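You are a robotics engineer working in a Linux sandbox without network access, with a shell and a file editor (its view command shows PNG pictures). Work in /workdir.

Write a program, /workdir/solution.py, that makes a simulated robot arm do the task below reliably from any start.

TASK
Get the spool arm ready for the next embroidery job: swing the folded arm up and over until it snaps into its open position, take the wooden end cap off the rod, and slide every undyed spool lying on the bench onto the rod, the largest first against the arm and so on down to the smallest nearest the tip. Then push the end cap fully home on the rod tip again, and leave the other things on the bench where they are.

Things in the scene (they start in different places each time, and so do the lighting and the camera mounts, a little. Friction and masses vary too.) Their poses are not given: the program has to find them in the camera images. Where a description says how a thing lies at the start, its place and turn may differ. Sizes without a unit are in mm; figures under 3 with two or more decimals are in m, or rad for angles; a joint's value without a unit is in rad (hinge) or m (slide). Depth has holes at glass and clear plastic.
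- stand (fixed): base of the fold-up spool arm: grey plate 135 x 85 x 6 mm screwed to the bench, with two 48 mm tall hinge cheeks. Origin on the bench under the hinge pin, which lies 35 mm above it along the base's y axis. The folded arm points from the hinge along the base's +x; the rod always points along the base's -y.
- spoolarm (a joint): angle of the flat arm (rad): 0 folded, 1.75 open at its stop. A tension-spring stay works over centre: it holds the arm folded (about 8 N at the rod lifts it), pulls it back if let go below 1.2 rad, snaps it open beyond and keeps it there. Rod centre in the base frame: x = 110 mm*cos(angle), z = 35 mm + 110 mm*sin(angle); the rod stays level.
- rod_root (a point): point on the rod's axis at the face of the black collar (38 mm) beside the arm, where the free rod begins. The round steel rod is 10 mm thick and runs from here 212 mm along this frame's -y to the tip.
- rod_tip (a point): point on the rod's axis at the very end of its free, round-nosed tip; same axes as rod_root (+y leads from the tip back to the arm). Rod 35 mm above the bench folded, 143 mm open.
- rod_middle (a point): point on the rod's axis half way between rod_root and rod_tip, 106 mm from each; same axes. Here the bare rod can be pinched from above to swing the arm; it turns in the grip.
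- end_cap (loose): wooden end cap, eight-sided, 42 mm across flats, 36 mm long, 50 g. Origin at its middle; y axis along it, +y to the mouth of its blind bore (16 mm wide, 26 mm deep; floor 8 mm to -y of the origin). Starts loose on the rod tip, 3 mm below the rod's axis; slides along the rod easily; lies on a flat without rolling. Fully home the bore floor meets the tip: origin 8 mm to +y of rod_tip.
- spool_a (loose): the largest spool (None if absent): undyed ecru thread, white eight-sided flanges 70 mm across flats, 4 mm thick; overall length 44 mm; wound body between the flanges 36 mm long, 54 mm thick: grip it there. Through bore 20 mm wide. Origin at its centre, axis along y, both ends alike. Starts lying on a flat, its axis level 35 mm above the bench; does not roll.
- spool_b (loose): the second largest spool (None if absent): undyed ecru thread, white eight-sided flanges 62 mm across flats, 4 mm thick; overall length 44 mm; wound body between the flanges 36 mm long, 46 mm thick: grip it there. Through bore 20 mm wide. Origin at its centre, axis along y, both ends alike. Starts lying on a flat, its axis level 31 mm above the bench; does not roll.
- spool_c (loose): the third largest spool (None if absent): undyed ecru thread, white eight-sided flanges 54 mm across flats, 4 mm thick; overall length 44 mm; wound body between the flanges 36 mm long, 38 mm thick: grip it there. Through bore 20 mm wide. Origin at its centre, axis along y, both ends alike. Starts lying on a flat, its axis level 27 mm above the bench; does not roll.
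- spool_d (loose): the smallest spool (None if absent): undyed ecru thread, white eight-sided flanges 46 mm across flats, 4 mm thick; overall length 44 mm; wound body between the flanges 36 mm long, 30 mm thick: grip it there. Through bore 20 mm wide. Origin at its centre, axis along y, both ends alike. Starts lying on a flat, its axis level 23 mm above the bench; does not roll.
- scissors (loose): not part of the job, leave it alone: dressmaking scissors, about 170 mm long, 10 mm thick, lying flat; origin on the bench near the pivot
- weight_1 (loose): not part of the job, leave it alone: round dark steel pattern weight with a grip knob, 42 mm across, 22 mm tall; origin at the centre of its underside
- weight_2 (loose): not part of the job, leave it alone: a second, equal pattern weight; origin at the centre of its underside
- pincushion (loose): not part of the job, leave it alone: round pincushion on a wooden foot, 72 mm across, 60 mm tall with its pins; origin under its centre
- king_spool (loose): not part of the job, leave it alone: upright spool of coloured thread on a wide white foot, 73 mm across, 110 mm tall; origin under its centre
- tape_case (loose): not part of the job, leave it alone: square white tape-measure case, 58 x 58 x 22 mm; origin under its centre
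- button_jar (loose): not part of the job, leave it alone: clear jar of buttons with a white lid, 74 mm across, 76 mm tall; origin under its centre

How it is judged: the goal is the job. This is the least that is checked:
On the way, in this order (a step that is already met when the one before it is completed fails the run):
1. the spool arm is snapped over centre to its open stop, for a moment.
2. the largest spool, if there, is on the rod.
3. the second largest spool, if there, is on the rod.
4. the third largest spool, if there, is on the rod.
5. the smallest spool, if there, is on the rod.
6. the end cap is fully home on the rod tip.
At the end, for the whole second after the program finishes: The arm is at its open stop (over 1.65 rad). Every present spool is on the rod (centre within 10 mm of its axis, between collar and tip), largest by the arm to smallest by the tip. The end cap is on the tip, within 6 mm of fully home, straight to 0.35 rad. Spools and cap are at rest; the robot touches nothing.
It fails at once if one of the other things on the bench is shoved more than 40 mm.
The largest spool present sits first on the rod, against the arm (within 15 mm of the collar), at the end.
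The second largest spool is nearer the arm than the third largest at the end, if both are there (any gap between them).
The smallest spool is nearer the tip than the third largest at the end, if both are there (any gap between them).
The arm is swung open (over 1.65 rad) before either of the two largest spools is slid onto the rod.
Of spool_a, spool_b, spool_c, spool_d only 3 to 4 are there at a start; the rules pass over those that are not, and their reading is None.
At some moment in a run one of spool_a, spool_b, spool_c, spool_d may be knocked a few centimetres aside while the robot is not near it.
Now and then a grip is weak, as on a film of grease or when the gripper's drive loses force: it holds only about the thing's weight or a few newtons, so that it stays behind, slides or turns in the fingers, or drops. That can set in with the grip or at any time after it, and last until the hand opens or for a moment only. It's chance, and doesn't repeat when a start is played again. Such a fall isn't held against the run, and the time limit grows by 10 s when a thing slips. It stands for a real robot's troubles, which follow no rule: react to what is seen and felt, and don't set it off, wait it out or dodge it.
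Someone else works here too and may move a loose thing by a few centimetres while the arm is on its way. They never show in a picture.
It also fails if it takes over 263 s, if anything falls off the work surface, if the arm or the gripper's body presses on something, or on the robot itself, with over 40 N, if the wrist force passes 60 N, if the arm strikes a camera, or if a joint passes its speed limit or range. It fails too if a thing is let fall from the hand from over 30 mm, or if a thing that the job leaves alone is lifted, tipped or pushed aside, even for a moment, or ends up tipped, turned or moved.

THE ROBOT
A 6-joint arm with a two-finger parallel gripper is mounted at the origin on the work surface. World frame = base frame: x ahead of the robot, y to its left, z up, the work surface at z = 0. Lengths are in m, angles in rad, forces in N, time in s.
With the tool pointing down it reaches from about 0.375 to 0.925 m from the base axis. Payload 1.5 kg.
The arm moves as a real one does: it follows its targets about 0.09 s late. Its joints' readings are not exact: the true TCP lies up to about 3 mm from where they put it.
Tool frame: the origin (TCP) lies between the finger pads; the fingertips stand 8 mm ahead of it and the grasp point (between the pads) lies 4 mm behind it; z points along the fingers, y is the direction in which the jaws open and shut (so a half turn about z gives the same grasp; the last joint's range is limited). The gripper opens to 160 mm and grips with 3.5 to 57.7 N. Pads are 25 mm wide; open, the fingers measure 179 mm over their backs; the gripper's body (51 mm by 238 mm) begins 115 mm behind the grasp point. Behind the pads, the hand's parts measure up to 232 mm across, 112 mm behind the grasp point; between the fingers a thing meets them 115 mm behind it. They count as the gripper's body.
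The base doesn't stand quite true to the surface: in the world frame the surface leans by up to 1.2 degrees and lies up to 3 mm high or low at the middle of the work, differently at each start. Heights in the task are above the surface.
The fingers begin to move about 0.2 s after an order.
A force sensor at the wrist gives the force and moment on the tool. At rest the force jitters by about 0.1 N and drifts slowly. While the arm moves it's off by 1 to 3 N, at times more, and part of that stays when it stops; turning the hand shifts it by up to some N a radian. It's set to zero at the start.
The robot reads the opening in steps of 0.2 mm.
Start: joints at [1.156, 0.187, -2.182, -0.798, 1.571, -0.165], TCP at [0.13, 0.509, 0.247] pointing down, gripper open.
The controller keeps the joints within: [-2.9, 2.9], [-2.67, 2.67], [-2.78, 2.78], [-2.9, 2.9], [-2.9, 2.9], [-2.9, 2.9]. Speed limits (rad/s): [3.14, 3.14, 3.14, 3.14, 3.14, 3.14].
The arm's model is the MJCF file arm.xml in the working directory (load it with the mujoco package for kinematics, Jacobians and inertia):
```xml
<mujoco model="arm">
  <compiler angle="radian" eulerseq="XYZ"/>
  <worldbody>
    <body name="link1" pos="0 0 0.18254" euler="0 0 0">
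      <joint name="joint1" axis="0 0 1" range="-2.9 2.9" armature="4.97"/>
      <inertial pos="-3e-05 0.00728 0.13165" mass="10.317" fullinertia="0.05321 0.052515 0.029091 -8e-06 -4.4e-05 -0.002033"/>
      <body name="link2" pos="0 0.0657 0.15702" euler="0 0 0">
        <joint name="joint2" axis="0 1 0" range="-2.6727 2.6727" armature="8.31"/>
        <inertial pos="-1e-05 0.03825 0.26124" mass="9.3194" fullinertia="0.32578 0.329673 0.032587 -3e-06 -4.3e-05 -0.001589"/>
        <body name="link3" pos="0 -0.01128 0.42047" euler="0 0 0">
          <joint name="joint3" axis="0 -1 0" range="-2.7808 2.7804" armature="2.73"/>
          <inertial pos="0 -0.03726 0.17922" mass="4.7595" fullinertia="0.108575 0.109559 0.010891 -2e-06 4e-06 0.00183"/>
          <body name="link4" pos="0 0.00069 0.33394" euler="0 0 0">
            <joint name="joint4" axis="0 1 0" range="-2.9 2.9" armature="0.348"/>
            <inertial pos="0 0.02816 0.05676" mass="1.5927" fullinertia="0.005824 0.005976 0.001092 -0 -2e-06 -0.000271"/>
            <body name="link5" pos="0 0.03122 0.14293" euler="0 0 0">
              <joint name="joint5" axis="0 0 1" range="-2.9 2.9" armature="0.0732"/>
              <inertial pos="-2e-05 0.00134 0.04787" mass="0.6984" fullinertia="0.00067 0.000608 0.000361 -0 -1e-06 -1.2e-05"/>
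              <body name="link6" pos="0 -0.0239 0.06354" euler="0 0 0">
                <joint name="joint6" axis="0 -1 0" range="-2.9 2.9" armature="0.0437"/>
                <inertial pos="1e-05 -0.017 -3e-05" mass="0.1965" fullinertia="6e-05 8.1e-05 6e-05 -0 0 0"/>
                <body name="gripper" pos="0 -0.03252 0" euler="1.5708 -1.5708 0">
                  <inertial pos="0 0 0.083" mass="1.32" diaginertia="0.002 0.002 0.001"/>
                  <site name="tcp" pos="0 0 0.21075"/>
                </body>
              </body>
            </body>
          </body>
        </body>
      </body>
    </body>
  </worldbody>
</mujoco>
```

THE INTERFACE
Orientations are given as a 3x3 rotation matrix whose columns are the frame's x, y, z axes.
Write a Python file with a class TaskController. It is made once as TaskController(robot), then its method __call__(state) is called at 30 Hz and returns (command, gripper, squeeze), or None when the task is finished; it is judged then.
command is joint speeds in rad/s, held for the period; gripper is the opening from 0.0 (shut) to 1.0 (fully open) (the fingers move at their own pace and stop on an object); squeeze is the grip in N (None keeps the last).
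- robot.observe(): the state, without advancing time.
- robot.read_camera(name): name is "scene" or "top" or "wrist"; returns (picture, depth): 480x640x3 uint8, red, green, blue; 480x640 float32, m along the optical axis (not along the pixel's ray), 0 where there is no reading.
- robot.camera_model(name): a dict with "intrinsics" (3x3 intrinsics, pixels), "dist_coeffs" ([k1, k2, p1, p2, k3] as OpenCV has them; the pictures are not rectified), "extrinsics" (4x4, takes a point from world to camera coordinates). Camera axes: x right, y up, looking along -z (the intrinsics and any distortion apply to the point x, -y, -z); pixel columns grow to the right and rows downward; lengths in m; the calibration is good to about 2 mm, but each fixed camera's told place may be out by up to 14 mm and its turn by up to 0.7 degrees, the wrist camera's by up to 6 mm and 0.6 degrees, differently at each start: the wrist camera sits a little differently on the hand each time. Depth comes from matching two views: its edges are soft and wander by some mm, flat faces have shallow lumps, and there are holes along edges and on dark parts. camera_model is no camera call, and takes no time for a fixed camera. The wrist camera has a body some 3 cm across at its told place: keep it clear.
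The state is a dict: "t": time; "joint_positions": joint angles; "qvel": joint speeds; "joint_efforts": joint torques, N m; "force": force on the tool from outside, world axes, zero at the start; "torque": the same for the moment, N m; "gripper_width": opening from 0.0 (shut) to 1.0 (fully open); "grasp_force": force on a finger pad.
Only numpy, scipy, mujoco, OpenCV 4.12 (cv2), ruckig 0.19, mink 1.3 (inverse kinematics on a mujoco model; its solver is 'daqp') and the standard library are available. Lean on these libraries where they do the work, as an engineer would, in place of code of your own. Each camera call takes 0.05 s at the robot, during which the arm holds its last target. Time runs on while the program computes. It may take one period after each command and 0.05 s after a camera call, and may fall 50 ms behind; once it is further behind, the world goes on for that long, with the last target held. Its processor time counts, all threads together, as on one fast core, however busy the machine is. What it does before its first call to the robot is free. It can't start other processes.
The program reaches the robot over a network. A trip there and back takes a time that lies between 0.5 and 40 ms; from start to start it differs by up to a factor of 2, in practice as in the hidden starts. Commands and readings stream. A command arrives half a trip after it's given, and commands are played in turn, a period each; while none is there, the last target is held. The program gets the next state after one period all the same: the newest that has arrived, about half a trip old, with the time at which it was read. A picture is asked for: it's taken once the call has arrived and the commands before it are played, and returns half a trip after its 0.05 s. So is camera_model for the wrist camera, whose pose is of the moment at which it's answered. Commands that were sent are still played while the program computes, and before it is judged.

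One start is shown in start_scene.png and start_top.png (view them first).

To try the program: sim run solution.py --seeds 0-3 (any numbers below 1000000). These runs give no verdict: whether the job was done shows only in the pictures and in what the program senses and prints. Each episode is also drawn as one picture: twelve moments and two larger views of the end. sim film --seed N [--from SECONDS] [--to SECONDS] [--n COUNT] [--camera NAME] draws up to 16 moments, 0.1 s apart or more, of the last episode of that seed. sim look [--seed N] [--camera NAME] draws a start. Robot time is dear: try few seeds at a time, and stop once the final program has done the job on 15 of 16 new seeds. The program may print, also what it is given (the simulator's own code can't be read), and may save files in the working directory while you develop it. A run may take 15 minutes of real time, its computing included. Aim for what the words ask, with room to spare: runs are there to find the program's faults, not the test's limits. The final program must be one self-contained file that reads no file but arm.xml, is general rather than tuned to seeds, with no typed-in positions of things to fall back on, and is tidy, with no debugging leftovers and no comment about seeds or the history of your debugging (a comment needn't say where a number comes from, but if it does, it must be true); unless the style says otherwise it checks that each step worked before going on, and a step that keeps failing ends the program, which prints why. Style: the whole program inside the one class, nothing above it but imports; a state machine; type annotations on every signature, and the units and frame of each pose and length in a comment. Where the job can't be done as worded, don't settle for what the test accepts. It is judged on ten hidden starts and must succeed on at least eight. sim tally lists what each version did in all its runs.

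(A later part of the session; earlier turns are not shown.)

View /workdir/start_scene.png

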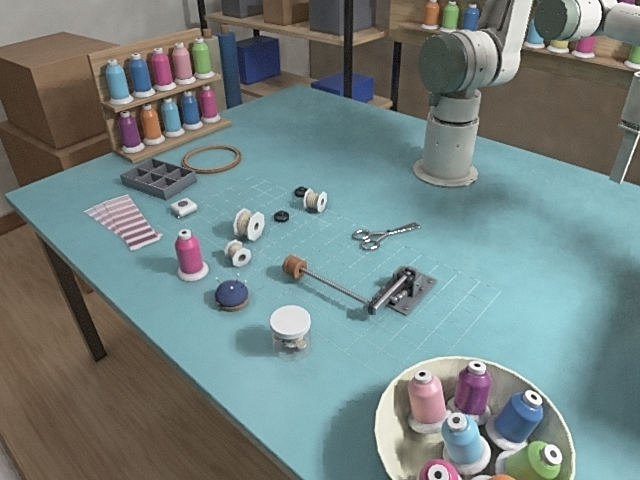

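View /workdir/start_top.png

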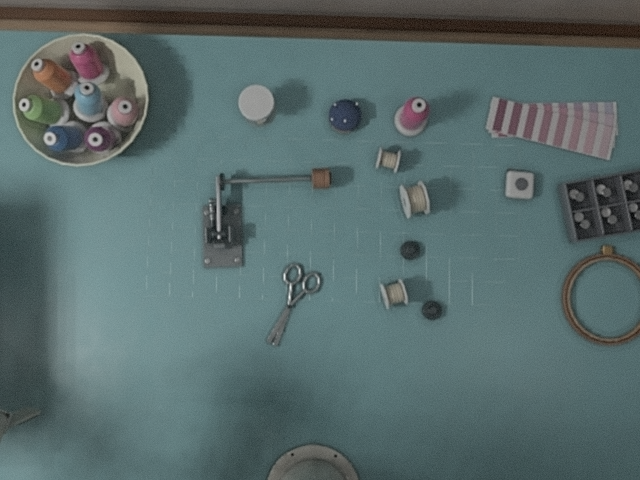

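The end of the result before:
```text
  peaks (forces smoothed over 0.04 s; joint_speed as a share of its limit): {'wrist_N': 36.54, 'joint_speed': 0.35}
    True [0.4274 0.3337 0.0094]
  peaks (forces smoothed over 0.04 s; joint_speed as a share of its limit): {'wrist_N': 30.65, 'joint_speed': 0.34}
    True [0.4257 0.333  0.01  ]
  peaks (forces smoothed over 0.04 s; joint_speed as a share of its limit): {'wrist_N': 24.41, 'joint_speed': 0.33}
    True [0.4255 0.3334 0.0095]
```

```bash
cd /workdir; md5sum solution.py; time sim run solution.py --seeds 100-103 | tee f1.txt
```

```text
39ef86f747b29b2abd1bdf43229b794f  solution.py
seed 100: ran (129.57 s, 2.92 s of it while the program computed)
  peaks (forces smoothed over 0.04 s; joint_speed as a share of its limit): {'wrist_N': 11.05, 'joint_speed': 0.47}; upsets: ['spool_d knocked at 7.6 s']
  printed:
    4.0 s: to go on the rod: spool_a, spool_b, spool_c, spool_d, end_cap
    15.3 s: arm open at 1.75 rad
    29.9 s: end_cap laid down
    50.4 s: spool_a is home
    70.7 s: spool_b is home
    90.9 s: spool_c is home
    109.8 s: spool_d is home
    127.0 s: end_cap is home
    128.1 s: done; on the rod: spool_a, spool_b, spool_c, spool_d, end_cap
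seed 101: ran (130.93 s, 2.82 s of it while the program computed)
  peaks (forces smoothed over 0.04 s; joint_speed as a share of its limit): {'wrist_N': 11.51, 'joint_speed': 0.36}; upsets: ['spool_a knocked at 53.0 s']
  printed:
    4.2 s: to go on the rod: spool_a, spool_b, spool_c, spool_d, end_cap
    15.6 s: arm open at 1.75 rad
    32.2 s: end_cap laid down
    52.1 s: spool_a is home
    72.2 s: spool_b is home
    91.1 s: spool_c is home
    109.0 s: spool_d is home
    128.4 s: end_cap is home
    129.5 s: done; on the rod: spool_a, spool_b, spool_c, spool_d, end_cap
seed 102: ran (112.95 s, 2.71 s of it while the program computed)
  peaks (forces smoothed over 0.04 s; joint_speed as a share of its limit): {'wrist_N': 10.26, 'joint_speed': 0.57}; upsets: ['spool_b knocked at 10.1 s', 'spool_a was moved 26 mm at 24.5 s']
  printed:
    4.3 s: to go on the rod: spool_a, spool_b, spool_d, end_cap
    15.7 s: arm open at 1.76 rad
    30.6 s: end_cap laid down
    52.1 s: spool_a is home
    72.4 s: spool_b is home
    92.5 s: spool_d is home
    110.5 s: end_cap is home
    111.5 s: done; on the rod: spool_a, spool_b, spool_d, end_cap
seed 103: ran (130.98 s, 2.58 s of it while the program computed)
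  peaks (forces smoothed over 0.04 s; joint_speed as a share of its limit): {'wrist_N': 10.56, 'joint_speed': 0.41}; upsets: ['spool_a was moved 18 mm at 21.2 s', 'spool_c knocked at 21.9 s']
  printed:
    4.0 s: to go on the rod: spool_a, spool_b, spool_c, spool_d, end_cap
    15.3 s: arm open at 1.76 rad
    32.0 s: end_cap laid down
    52.7 s: spool_a is home
    72.2 s: spool_b is home
    91.3 s: spool_c is home
    109.1 s: spool_d is home
    128.4 s: end_cap is home
    129.5 s: done; on the rod: spool_a, spool_b, spool_c, spool_d, end_cap
seed 100 drawn, picture: /workdir/pics/film_38_100.png
seed 101 drawn, picture: /workdir/pics/film_38_101.png
seed 102 drawn, picture: /workdir/pics/film_38_102.png
seed 103 drawn, picture: /workdir/pics/film_38_103.png
4 run

real	5m37.741s
user	0m0.051s
sys	0m0.014s
```

```bash
cd /workdir; sim film --seed 101 --from 52.6 --to 56 --n 8 --camera top; cat > dev/ends.py <<'E'
import cv2,glob,sys,numpy as np
a=[cv2.imread(sorted(glob.glob(f'pics/film_*_{s}.png'))[-1])[675:] for s in sys.argv[1:]]
a=[cv2.resize(x,None,fx=.8,fy=.8) for x in a]
cv2.imwrite('m.png',np.vstack([np.hstack(a[i:i+2]) for i in range(0,len(a),2)]))
E
python dev/ends.py 100 101 102 103; ls -t pics | head -1
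```

View /workdir/m.png

```text
picture: /workdir/pics/part_1_101.png
part_1_101.png
```

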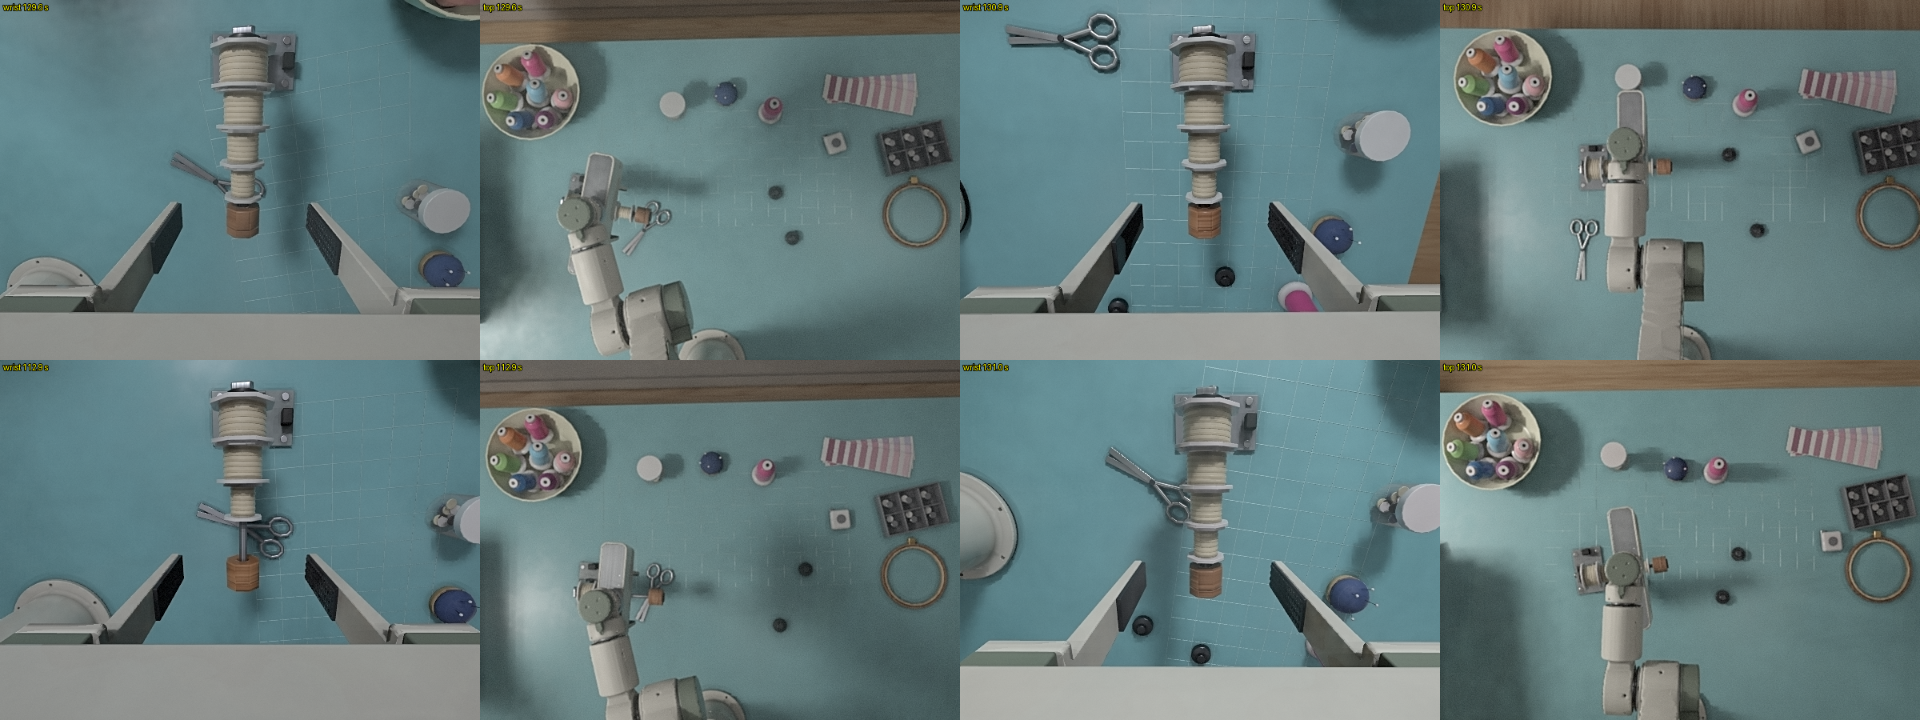

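View /workdir/pics/part_1_101.png

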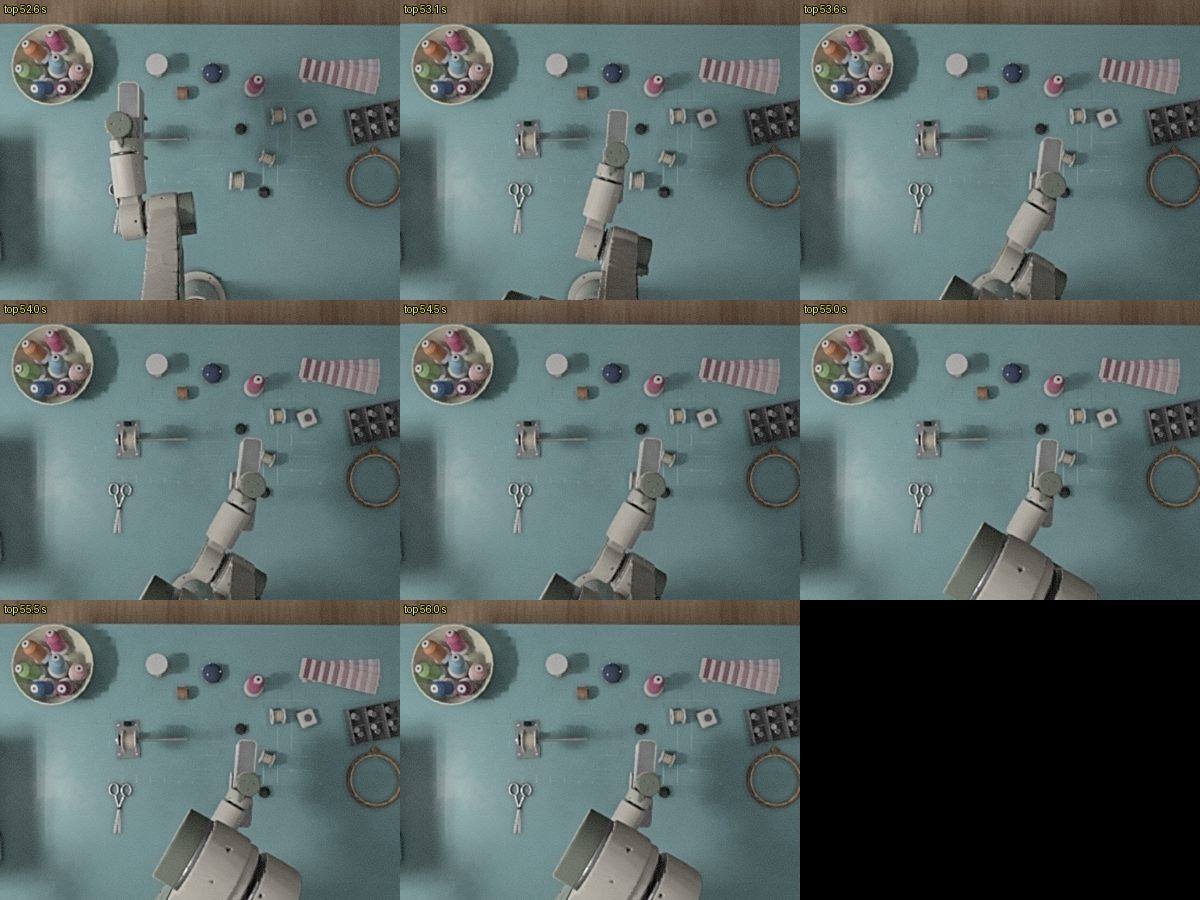

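```bash
cd /workdir && md5sum solution.py && sim run solution.py --seeds 104-107 2>&1 | tee f2.txt | tail -100; cat dev/ends.py; ls -t pics | head
```

```text
39ef86f747b29b2abd1bdf43229b794f  solution.py
seed 104: ran (130.66 s, 2.76 s of it while the program computed)
  peaks (forces smoothed over 0.04 s; joint_speed as a share of its limit): {'wrist_N': 11.22, 'joint_speed': 0.43}; upsets: ['spool_a knocked at 27.2 s']
  printed:
    3.9 s: to go on the rod: spool_a, spool_b, spool_c, spool_d, end_cap
    15.2 s: arm open at 1.76 rad
    29.7 s: end_cap laid down
    51.1 s: spool_a is home
    72.4 s: spool_b is home
    92.4 s: spool_c is home
    110.9 s: spool_d is home
    128.1 s: end_cap is home
    129.2 s: done; on the rod: spool_a, spool_b, spool_c, spool_d, end_cap
seed 105: ran (110.47 s, 2.66 s of it while the program computed)
  peaks (forces smoothed over 0.04 s; joint_speed as a share of its limit): {'wrist_N': 15.77, 'joint_speed': 0.38}; upsets: ['spool_a was moved 29 mm at 31.2 s', 'spool_b knocked at 31.3 s']
  printed:
    4.4 s: to go on the rod: spool_a, spool_b, spool_d, end_cap
    15.8 s: arm open at 1.75 rad
    30.4 s: end_cap laid down
    51.2 s: spool_a is home
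    71.7 s: spool_b is home
    90.5 s: spool_d is home
    108.0 s: end_cap is home
    109.0 s: done; on the rod: spool_a, spool_b, spool_d, end_cap
seed 106: ran (109.85 s, 3.27 s of it while the program computed)
  peaks (forces smoothed over 0.04 s; joint_speed as a share of its limit): {'wrist_N': 11.18, 'joint_speed': 0.56}; upsets: ['spool_b knocked at 52.1 s']
  printed:
    4.9 s: to go on the rod: spool_b, spool_c, spool_d, end_cap
    16.3 s: arm open at 1.76 rad
    30.6 s: end_cap laid down
    51.3 s: spool_b is home
    70.6 s: spool_c is home
    90.2 s: spool_d is home
    107.4 s: end_cap is home
    108.5 s: done; on the rod: spool_b, spool_c, spool_d, end_cap
seed 107: ran (113.66 s, 2.95 s of it while the program computed)
  peaks (forces smoothed over 0.04 s; joint_speed as a share of its limit): {'wrist_N': 11.58, 'joint_speed': 0.57}; upsets: ['spool_b knocked at 48.0 s']
  printed:
    4.6 s: to go on the rod: spool_a, spool_b, spool_c, end_cap
    16.0 s: arm open at 1.76 rad
    30.9 s: end_cap laid down
    51.8 s: spool_a is home
    72.8 s: spool_b is home
    93.5 s: spool_c is home
    111.2 s: end_cap is home
    112.2 s: done; on the rod: spool_a, spool_b, spool_c, end_cap
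seed 104 drawn, picture: /workdir/pics/film_42_104.png
seed 105 drawn, picture: /workdir/pics/film_42_105.png
seed 106 drawn, picture: /workdir/pics/film_42_106.png
seed 107 drawn, picture: /workdir/pics/film_42_107.png
4 run
import cv2,glob,sys,numpy as np
a=[cv2.imread(sorted(glob.glob(f'pics/film_*_{s}.png'))[-1])[675:] for s in sys.argv[1:]]
a=[cv2.resize(x,None,fx=.8,fy=.8) for x in a]
cv2.imwrite('m.png',np.vstack([np.hstack(a[i:i+2]) for i in range(0,len(a),2)]))
film_42_107.png
film_42_106.png
film_42_105.png
film_42_104.png
part_1_101.png
film_38_103.png
film_38_102.png
film_38_101.png
film_38_100.png
film_34_3.png
```

```bash
cd /workdir && python dev/ends.py 104 105 106 107
```

View /workdir/m.png

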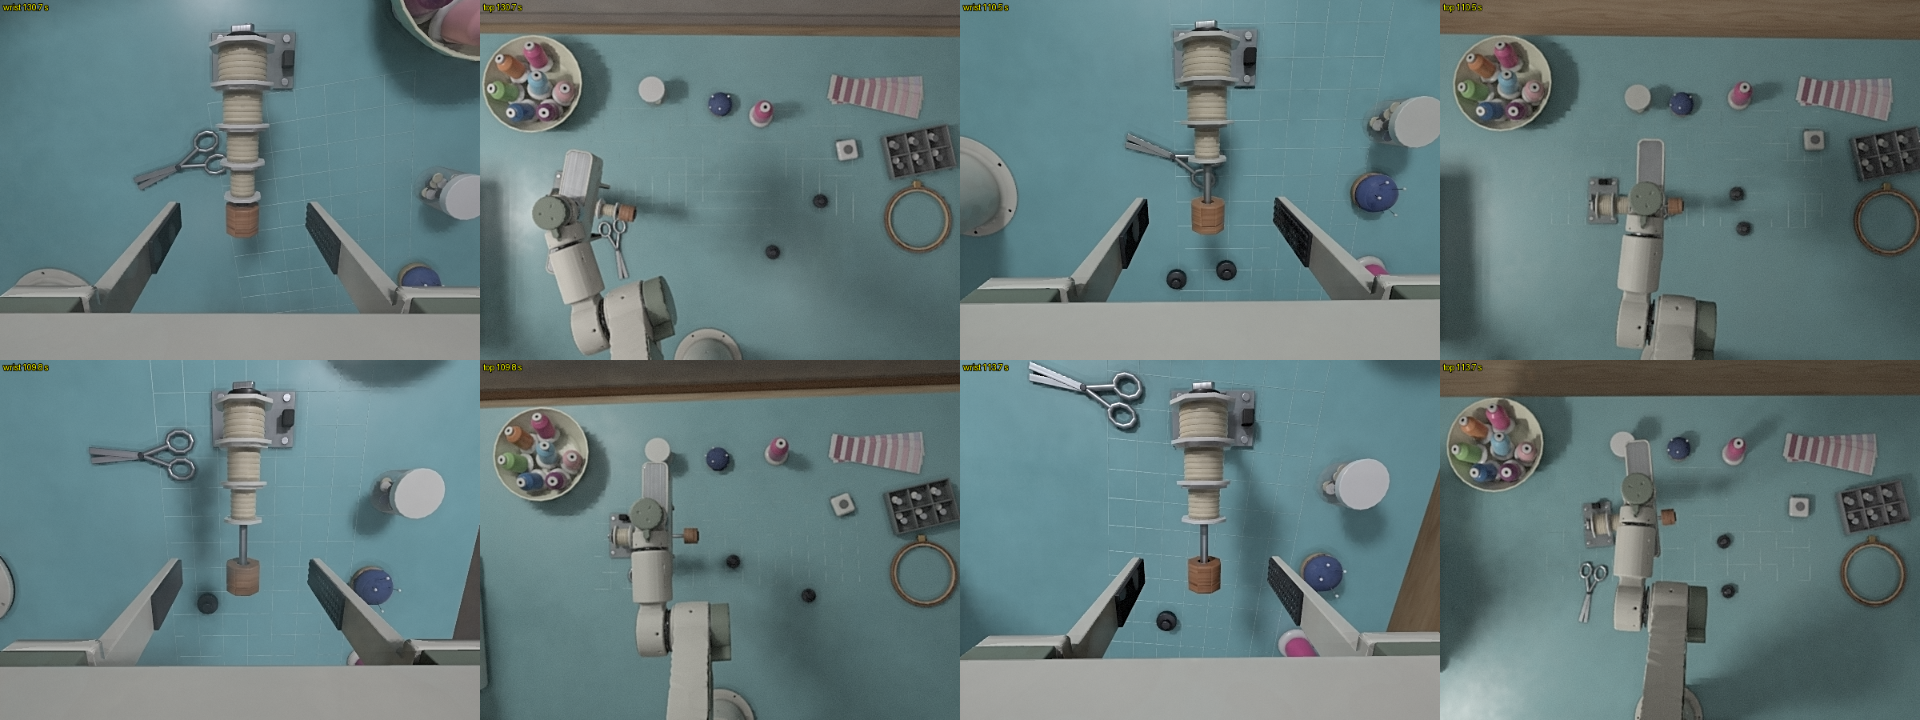

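```bash
cd /workdir && sim run solution.py --seeds 108-111 2>&1 | tee f3.txt | tail -100; python dev/ends.py 108 109 110 111
```

View /workdir/m.png

```text
seed 108: ran (136.5 s, 2.89 s of it while the program computed)
  peaks (forces smoothed over 0.04 s; joint_speed as a share of its limit): {'wrist_N': 11.65, 'joint_speed': 0.48}; upsets: ['spool_a was moved 27 mm at 3.4 s', 'spool_b knocked at 50.5 s']
  printed:
    4.1 s: to go on the rod: spool_a, spool_b, spool_c, spool_d, end_cap
    15.5 s: arm open at 1.76 rad
    30.2 s: end_cap laid down
    50.9 s: spool_a is home
    71.8 s: spool_b is home
    90.9 s: spool_c is home
    98.0 s: step pick for spool_d failed: it slipped out of the fingers
    116.8 s: spool_d is home
    134.0 s: end_cap is home
    135.1 s: done; on the rod: spool_a, spool_b, spool_c, spool_d, end_cap
seed 109: ran (136.08 s, 3.04 s of it while the program computed)
  peaks (forces smoothed over 0.04 s; joint_speed as a share of its limit): {'wrist_N': 10.63, 'joint_speed': 0.48}
  printed:
    4.0 s: to go on the rod: spool_a, spool_b, spool_c, spool_d, end_cap
    15.3 s: arm open at 1.76 rad
    30.1 s: end_cap laid down
    50.5 s: spool_a is home
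    70.4 s: spool_b is home
    90.2 s: spool_c is home
    97.4 s: step pick for spool_d failed: it slipped out of the fingers
    116.3 s: spool_d is home
    133.6 s: end_cap is home
    134.7 s: done; on the rod: spool_a, spool_b, spool_c, spool_d, end_cap
seed 110: ran (128.77 s, 2.78 s of it while the program computed)
  peaks (forces smoothed over 0.04 s; joint_speed as a share of its limit): {'wrist_N': 11.44, 'joint_speed': 0.36}; upsets: ['spool_c knocked at 45.7 s']
  printed:
    4.2 s: to go on the rod: spool_a, spool_b, spool_c, spool_d, end_cap
    15.5 s: arm open at 1.75 rad
    30.2 s: end_cap laid down
    50.5 s: spool_a is home
    71.6 s: spool_b is home
    90.6 s: spool_c is home
    109.0 s: spool_d is home
    126.3 s: end_cap is home
    127.3 s: done; on the rod: spool_a, spool_b, spool_c, spool_d, end_cap
seed 111: ran (119.16 s, 3.5 s of it while the program computed)
  peaks (forces smoothed over 0.04 s; joint_speed as a share of its limit): {'wrist_N': 11.26, 'joint_speed': 0.57}; upsets: ['spool_a knocked at 12.0 s']
  printed:
    5.0 s: to go on the rod: spool_a, spool_b, spool_c, end_cap
    16.4 s: arm open at 1.76 rad
    31.0 s: end_cap laid down
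    51.3 s: spool_a is home
    72.0 s: spool_b is home
    79.5 s: step pick for spool_c failed: it slipped out of the fingers
    99.3 s: spool_c is home
    116.7 s: end_cap is home
    117.7 s: done; on the rod: spool_a, spool_b, spool_c, end_cap
seed 108 drawn, picture: /workdir/pics/film_46_108.png
seed 109 drawn, picture: /workdir/pics/film_46_109.png
seed 110 drawn, picture: /workdir/pics/film_46_110.png
seed 111 drawn, picture: /workdir/pics/film_46_111.png
4 run
```

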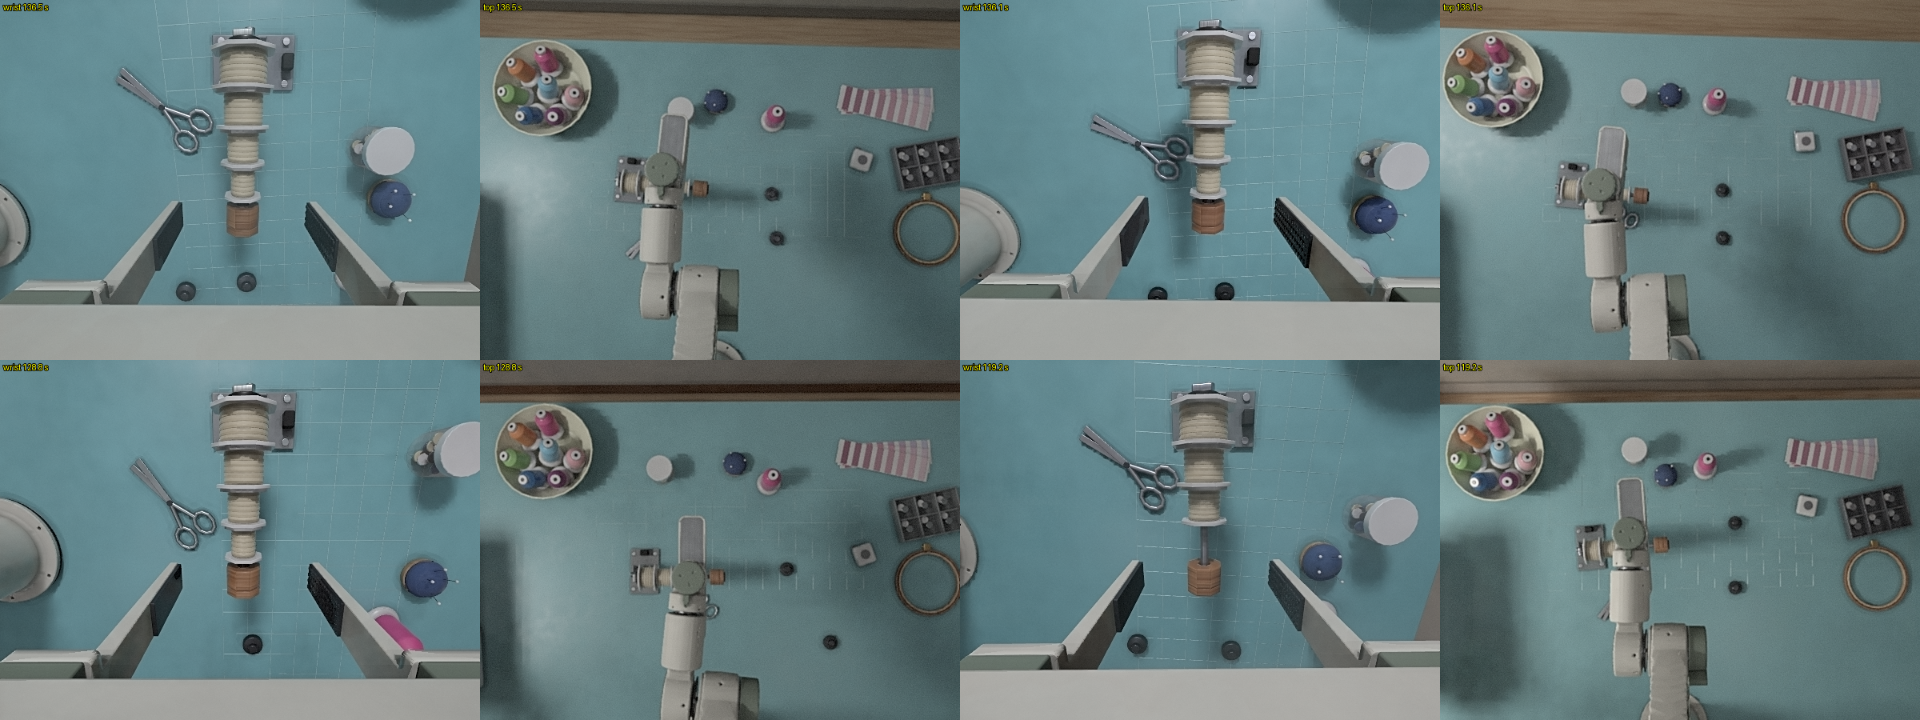

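```bash
cd /workdir && sim film --seed 108 --from 95.5 --to 98.6 --n 16 --camera wrist; sim film --seed 111 --from 77 --to 80.1 --n 16 --camera wrist; grep -n "slipped out of the fingers" -B32 -A6 solution.py | head -150
```

```text
picture: /workdir/pics/part_2_108.png
picture: /workdir/pics/part_3_111.png
402-        yield from self._travel(self._over_rod(0.55 * self.ROD_LENGTH, 0.07))
403-        view = yield from self._look()
404-        points = self._transform(np.linalg.inv(self.hinge), view["points"][view["solid"]])
405-        radius = np.hypot(points[:, 0], points[:, 2])
406-        swept = (np.abs(radius - self.ARM_LENGTH) < 0.008) & (np.abs(points[:, 1] + 0.085) < 0.065)
407-        angles = np.arctan2(points[swept, 2] - self.ROD_RADIUS, points[swept, 0])
408-        counts, edges = np.histogram(angles, bins=40, range=(-0.1, 1.9))
409-        self.rod = self._rod_at(edges[np.argmax(counts)] + 0.025)
410-        self.rod = self._fit_rod(view, 0.015, 0.165, turn=True)
411-        self.rod = self._fit_collar(view)
412-        root = self._transform(np.linalg.inv(self.hinge), self.rod[:3, 3])  # m, hinge frame
413-        self.angle = float(np.arctan2(root[2], root[0]))
414-        if self.angle < 0.1:  # folded, where it has been measured from closer by
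415-            self.angle, self.rod = 0.0, self._rod_at(0.0)
416-
417-    def _follow_arc(self, pinch: np.ndarray) -> Steps:
418-        """Carries the rod, held at tool pose `pinch`, to just short of the arm's stop.
419-
420-        The radius gives way to the radial force, which takes up the error in the hinge's place.
421-        """
422-        rest = self._force()
423-        start = self._rod_at(self.angle)[:3, 3]
424-        give = 0.0  # m, radial
425-        sweep = self.OPEN_ANGLE - 0.06 - self.angle
426-        for (turned,) in self._profile([sweep], 0.4, 0.6):
427-            angle = self.angle + turned
428-            radial = self.hinge[:3, :3] @ [np.cos(angle), 0, np.sin(angle)]
429-            force = self._force() - rest
430-            give = np.clip(give + 0.0004 * (force @ radial) * self.PERIOD, -0.008, 0.008)
431-            if np.linalg.norm(force) > 35.0:
432-                raise RuntimeError("the arm resists")
433-            if self._width() < self.ROD_RADIUS:
434:                raise RuntimeError("the rod slipped out of the fingers")
435-            yield self._track(self._shift(self._rod_at(angle)[:3, 3] - start + give * radial) @ pinch)
436-        yield from self._wait(0.2)
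437-
438-    def _find_on_bench(self) -> Steps:
439-        """Updates the item's pose from above, trying from the sides if it is hidden."""
440-        self.opening = self.LOOK_OPENING
--
532-        yield from self._wait(0.35)
533-        yield from self._await_fingers()
534-        self.grip_width = self._width()
535-        if not -0.003 < self.grip_width - width < 0.0055:
536-            raise RuntimeError(f"gripped {1000 * self.grip_width:.0f} mm, not {1000 * width:.0f} mm")
537-
538-    def _take(self, pose: np.ndarray) -> None:
539-        """Books the item at `pose` as held."""
540-        self._book_in_hand(np.linalg.inv(self._tool()) @ pose)
541-        self.clutter = self.clutter[~self._on_item(self.clutter, self.item, pose)]
542-
543-    def _release(self, opening: float) -> Steps:
544-        """Opens the fingers to `opening` (m)."""
545-        self.opening = min(opening, self.MAX_OPENING)
546-        self.in_hand = None
547-        yield from self._wait(0.35)
548-        yield from self._await_fingers()
549-
550-    def _await_fingers(self) -> Steps:
551-        """Waits until the fingers stand still."""
552-        for _ in range(30):
553-            before = self._width()
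554-            yield from self._wait(0.1)
555-            if abs(self._width() - before) < 0.0003:
556-                return
557-
558-    def _is_gripping(self) -> bool:
559-        """Whether the fingers are shut on something thicker than the rod."""
560-        return self.opening == 0.0 and self._width() > 3 * self.ROD_RADIUS
561-
562-    def _check_grip(self) -> None:
563-        if not self._is_gripping():
564:            raise RuntimeError("it slipped out of the fingers")
565-
566-    def _hangs_safely(self) -> bool:
567-        """Whether the held item is so far on the rod that it would stay there if let go."""
568-        pose = self._tool() @ self.in_hand
569-        last = self._home(self.CAP) + (0.002 if self.item == self.CAP else -0.006)  # m, station
570-        return self.is_open and self._off_axis(pose) < 0.010 and self._station(pose) < last
```

View /workdir/pics/part_2_108.png

View /workdir/pics/part_3_111.png

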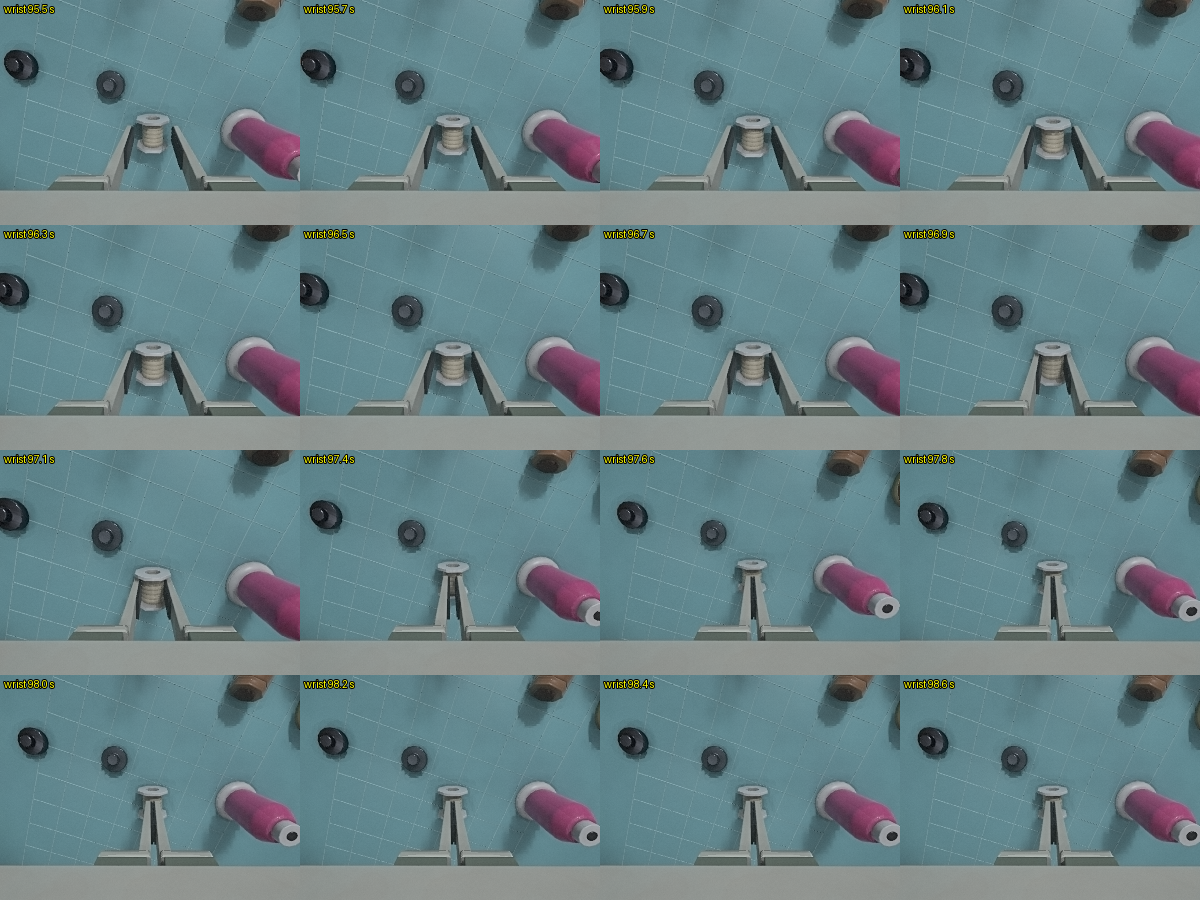

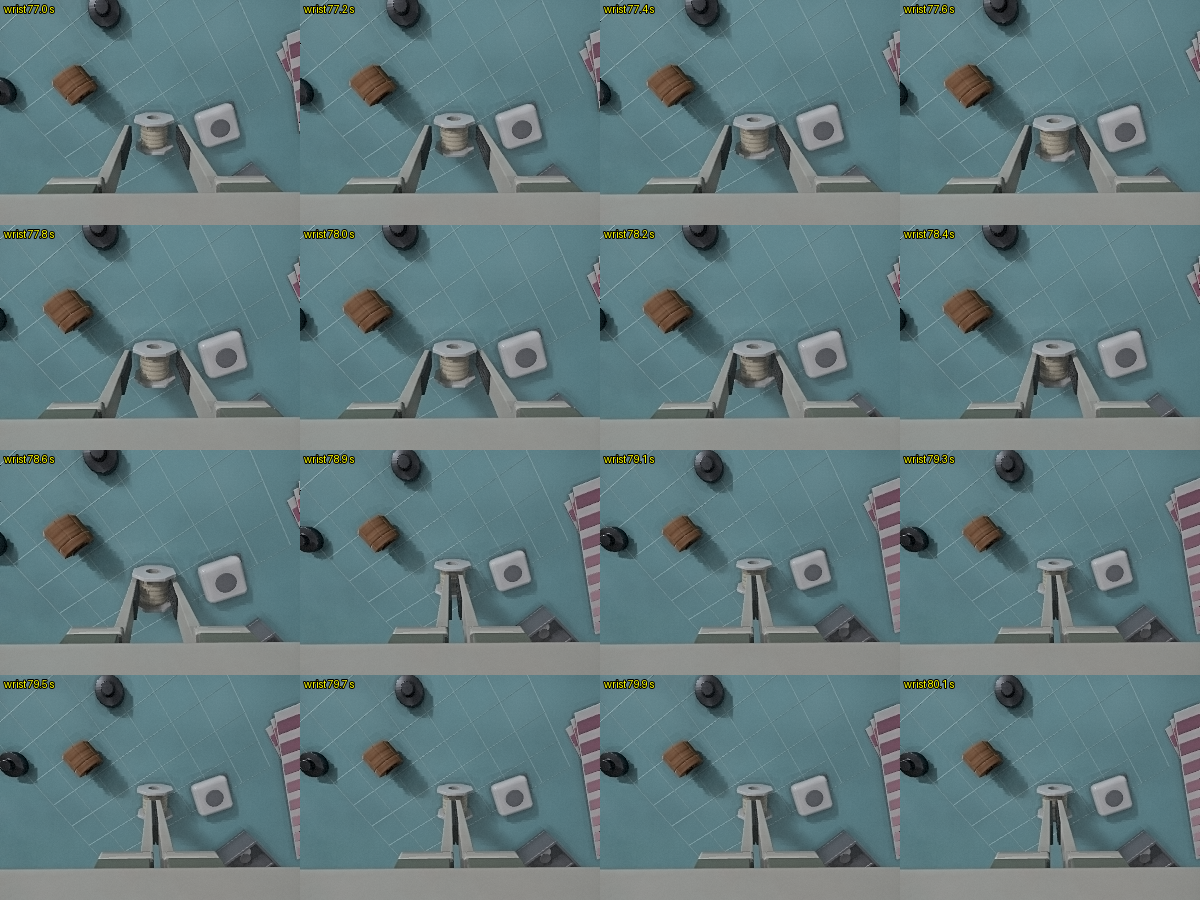

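```bash
cd /workdir && sim run solution.py --seeds 112-115 2>&1 | tee f4.txt | tail -100; python dev/ends.py 112 113 114 115
```

View /workdir/m.png

```text
seed 112: ran (110.89 s, 3.12 s of it while the program computed)
  peaks (forces smoothed over 0.04 s; joint_speed as a share of its limit): {'wrist_N': 11.54, 'joint_speed': 0.57}; upsets: ['spool_a knocked at 52.8 s']
  printed:
    4.9 s: to go on the rod: spool_a, spool_c, spool_d, end_cap
    16.2 s: arm open at 1.75 rad
    30.8 s: end_cap laid down
    51.9 s: spool_a is home
    71.9 s: spool_c is home
    90.8 s: spool_d is home
    108.5 s: end_cap is home
    109.5 s: done; on the rod: spool_a, spool_c, spool_d, end_cap
seed 113: ran (110.11 s, 3.3 s of it while the program computed)
  peaks (forces smoothed over 0.04 s; joint_speed as a share of its limit): {'wrist_N': 10.7, 'joint_speed': 0.44}
  printed:
    4.9 s: to go on the rod: spool_a, spool_c, spool_d, end_cap
    16.2 s: arm open at 1.75 rad
    30.9 s: end_cap laid down
    51.2 s: spool_a is home
    71.3 s: spool_c is home
    90.2 s: spool_d is home
    107.6 s: end_cap is home
    108.7 s: done; on the rod: spool_a, spool_c, spool_d, end_cap
seed 114: ran (148.01 s, 3.56 s of it while the program computed)
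  peaks (forces smoothed over 0.04 s; joint_speed as a share of its limit): {'wrist_N': 11.51, 'joint_speed': 0.37}; upsets: ['spool_a knocked at 13.0 s']
  printed:
    4.2 s: to go on the rod: spool_a, spool_b, spool_c, spool_d, end_cap
    18.7 s: spool_b laid down
    30.7 s: arm open at 1.75 rad
    47.6 s: end_cap laid down
    68.4 s: spool_a is home
    88.4 s: spool_b is home
    107.8 s: spool_c is home
    125.8 s: spool_d is home
    145.6 s: end_cap is home
    146.6 s: done; on the rod: spool_a, spool_b, spool_c, spool_d, end_cap
seed 115: ran (131.27 s, 2.93 s of it while the program computed)
  peaks (forces smoothed over 0.04 s; joint_speed as a share of its limit): {'wrist_N': 11.48, 'joint_speed': 0.41}; upsets: ['spool_a knocked at 53.1 s']
  printed:
    4.2 s: to go on the rod: spool_a, spool_b, spool_c, spool_d, end_cap
    15.6 s: arm open at 1.75 rad
    31.0 s: end_cap laid down
    52.3 s: spool_a is home
    72.1 s: spool_b is home
    91.4 s: spool_c is home
    109.7 s: spool_d is home
    128.8 s: end_cap is home
    129.8 s: done; on the rod: spool_a, spool_b, spool_c, spool_d, end_cap
seed 112 drawn, picture: /workdir/pics/film_50_112.png
seed 113 drawn, picture: /workdir/pics/film_50_113.png
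seed 114 drawn, picture: /workdir/pics/film_50_114.png
seed 115 drawn, picture: /workdir/pics/film_50_115.png
4 run
```

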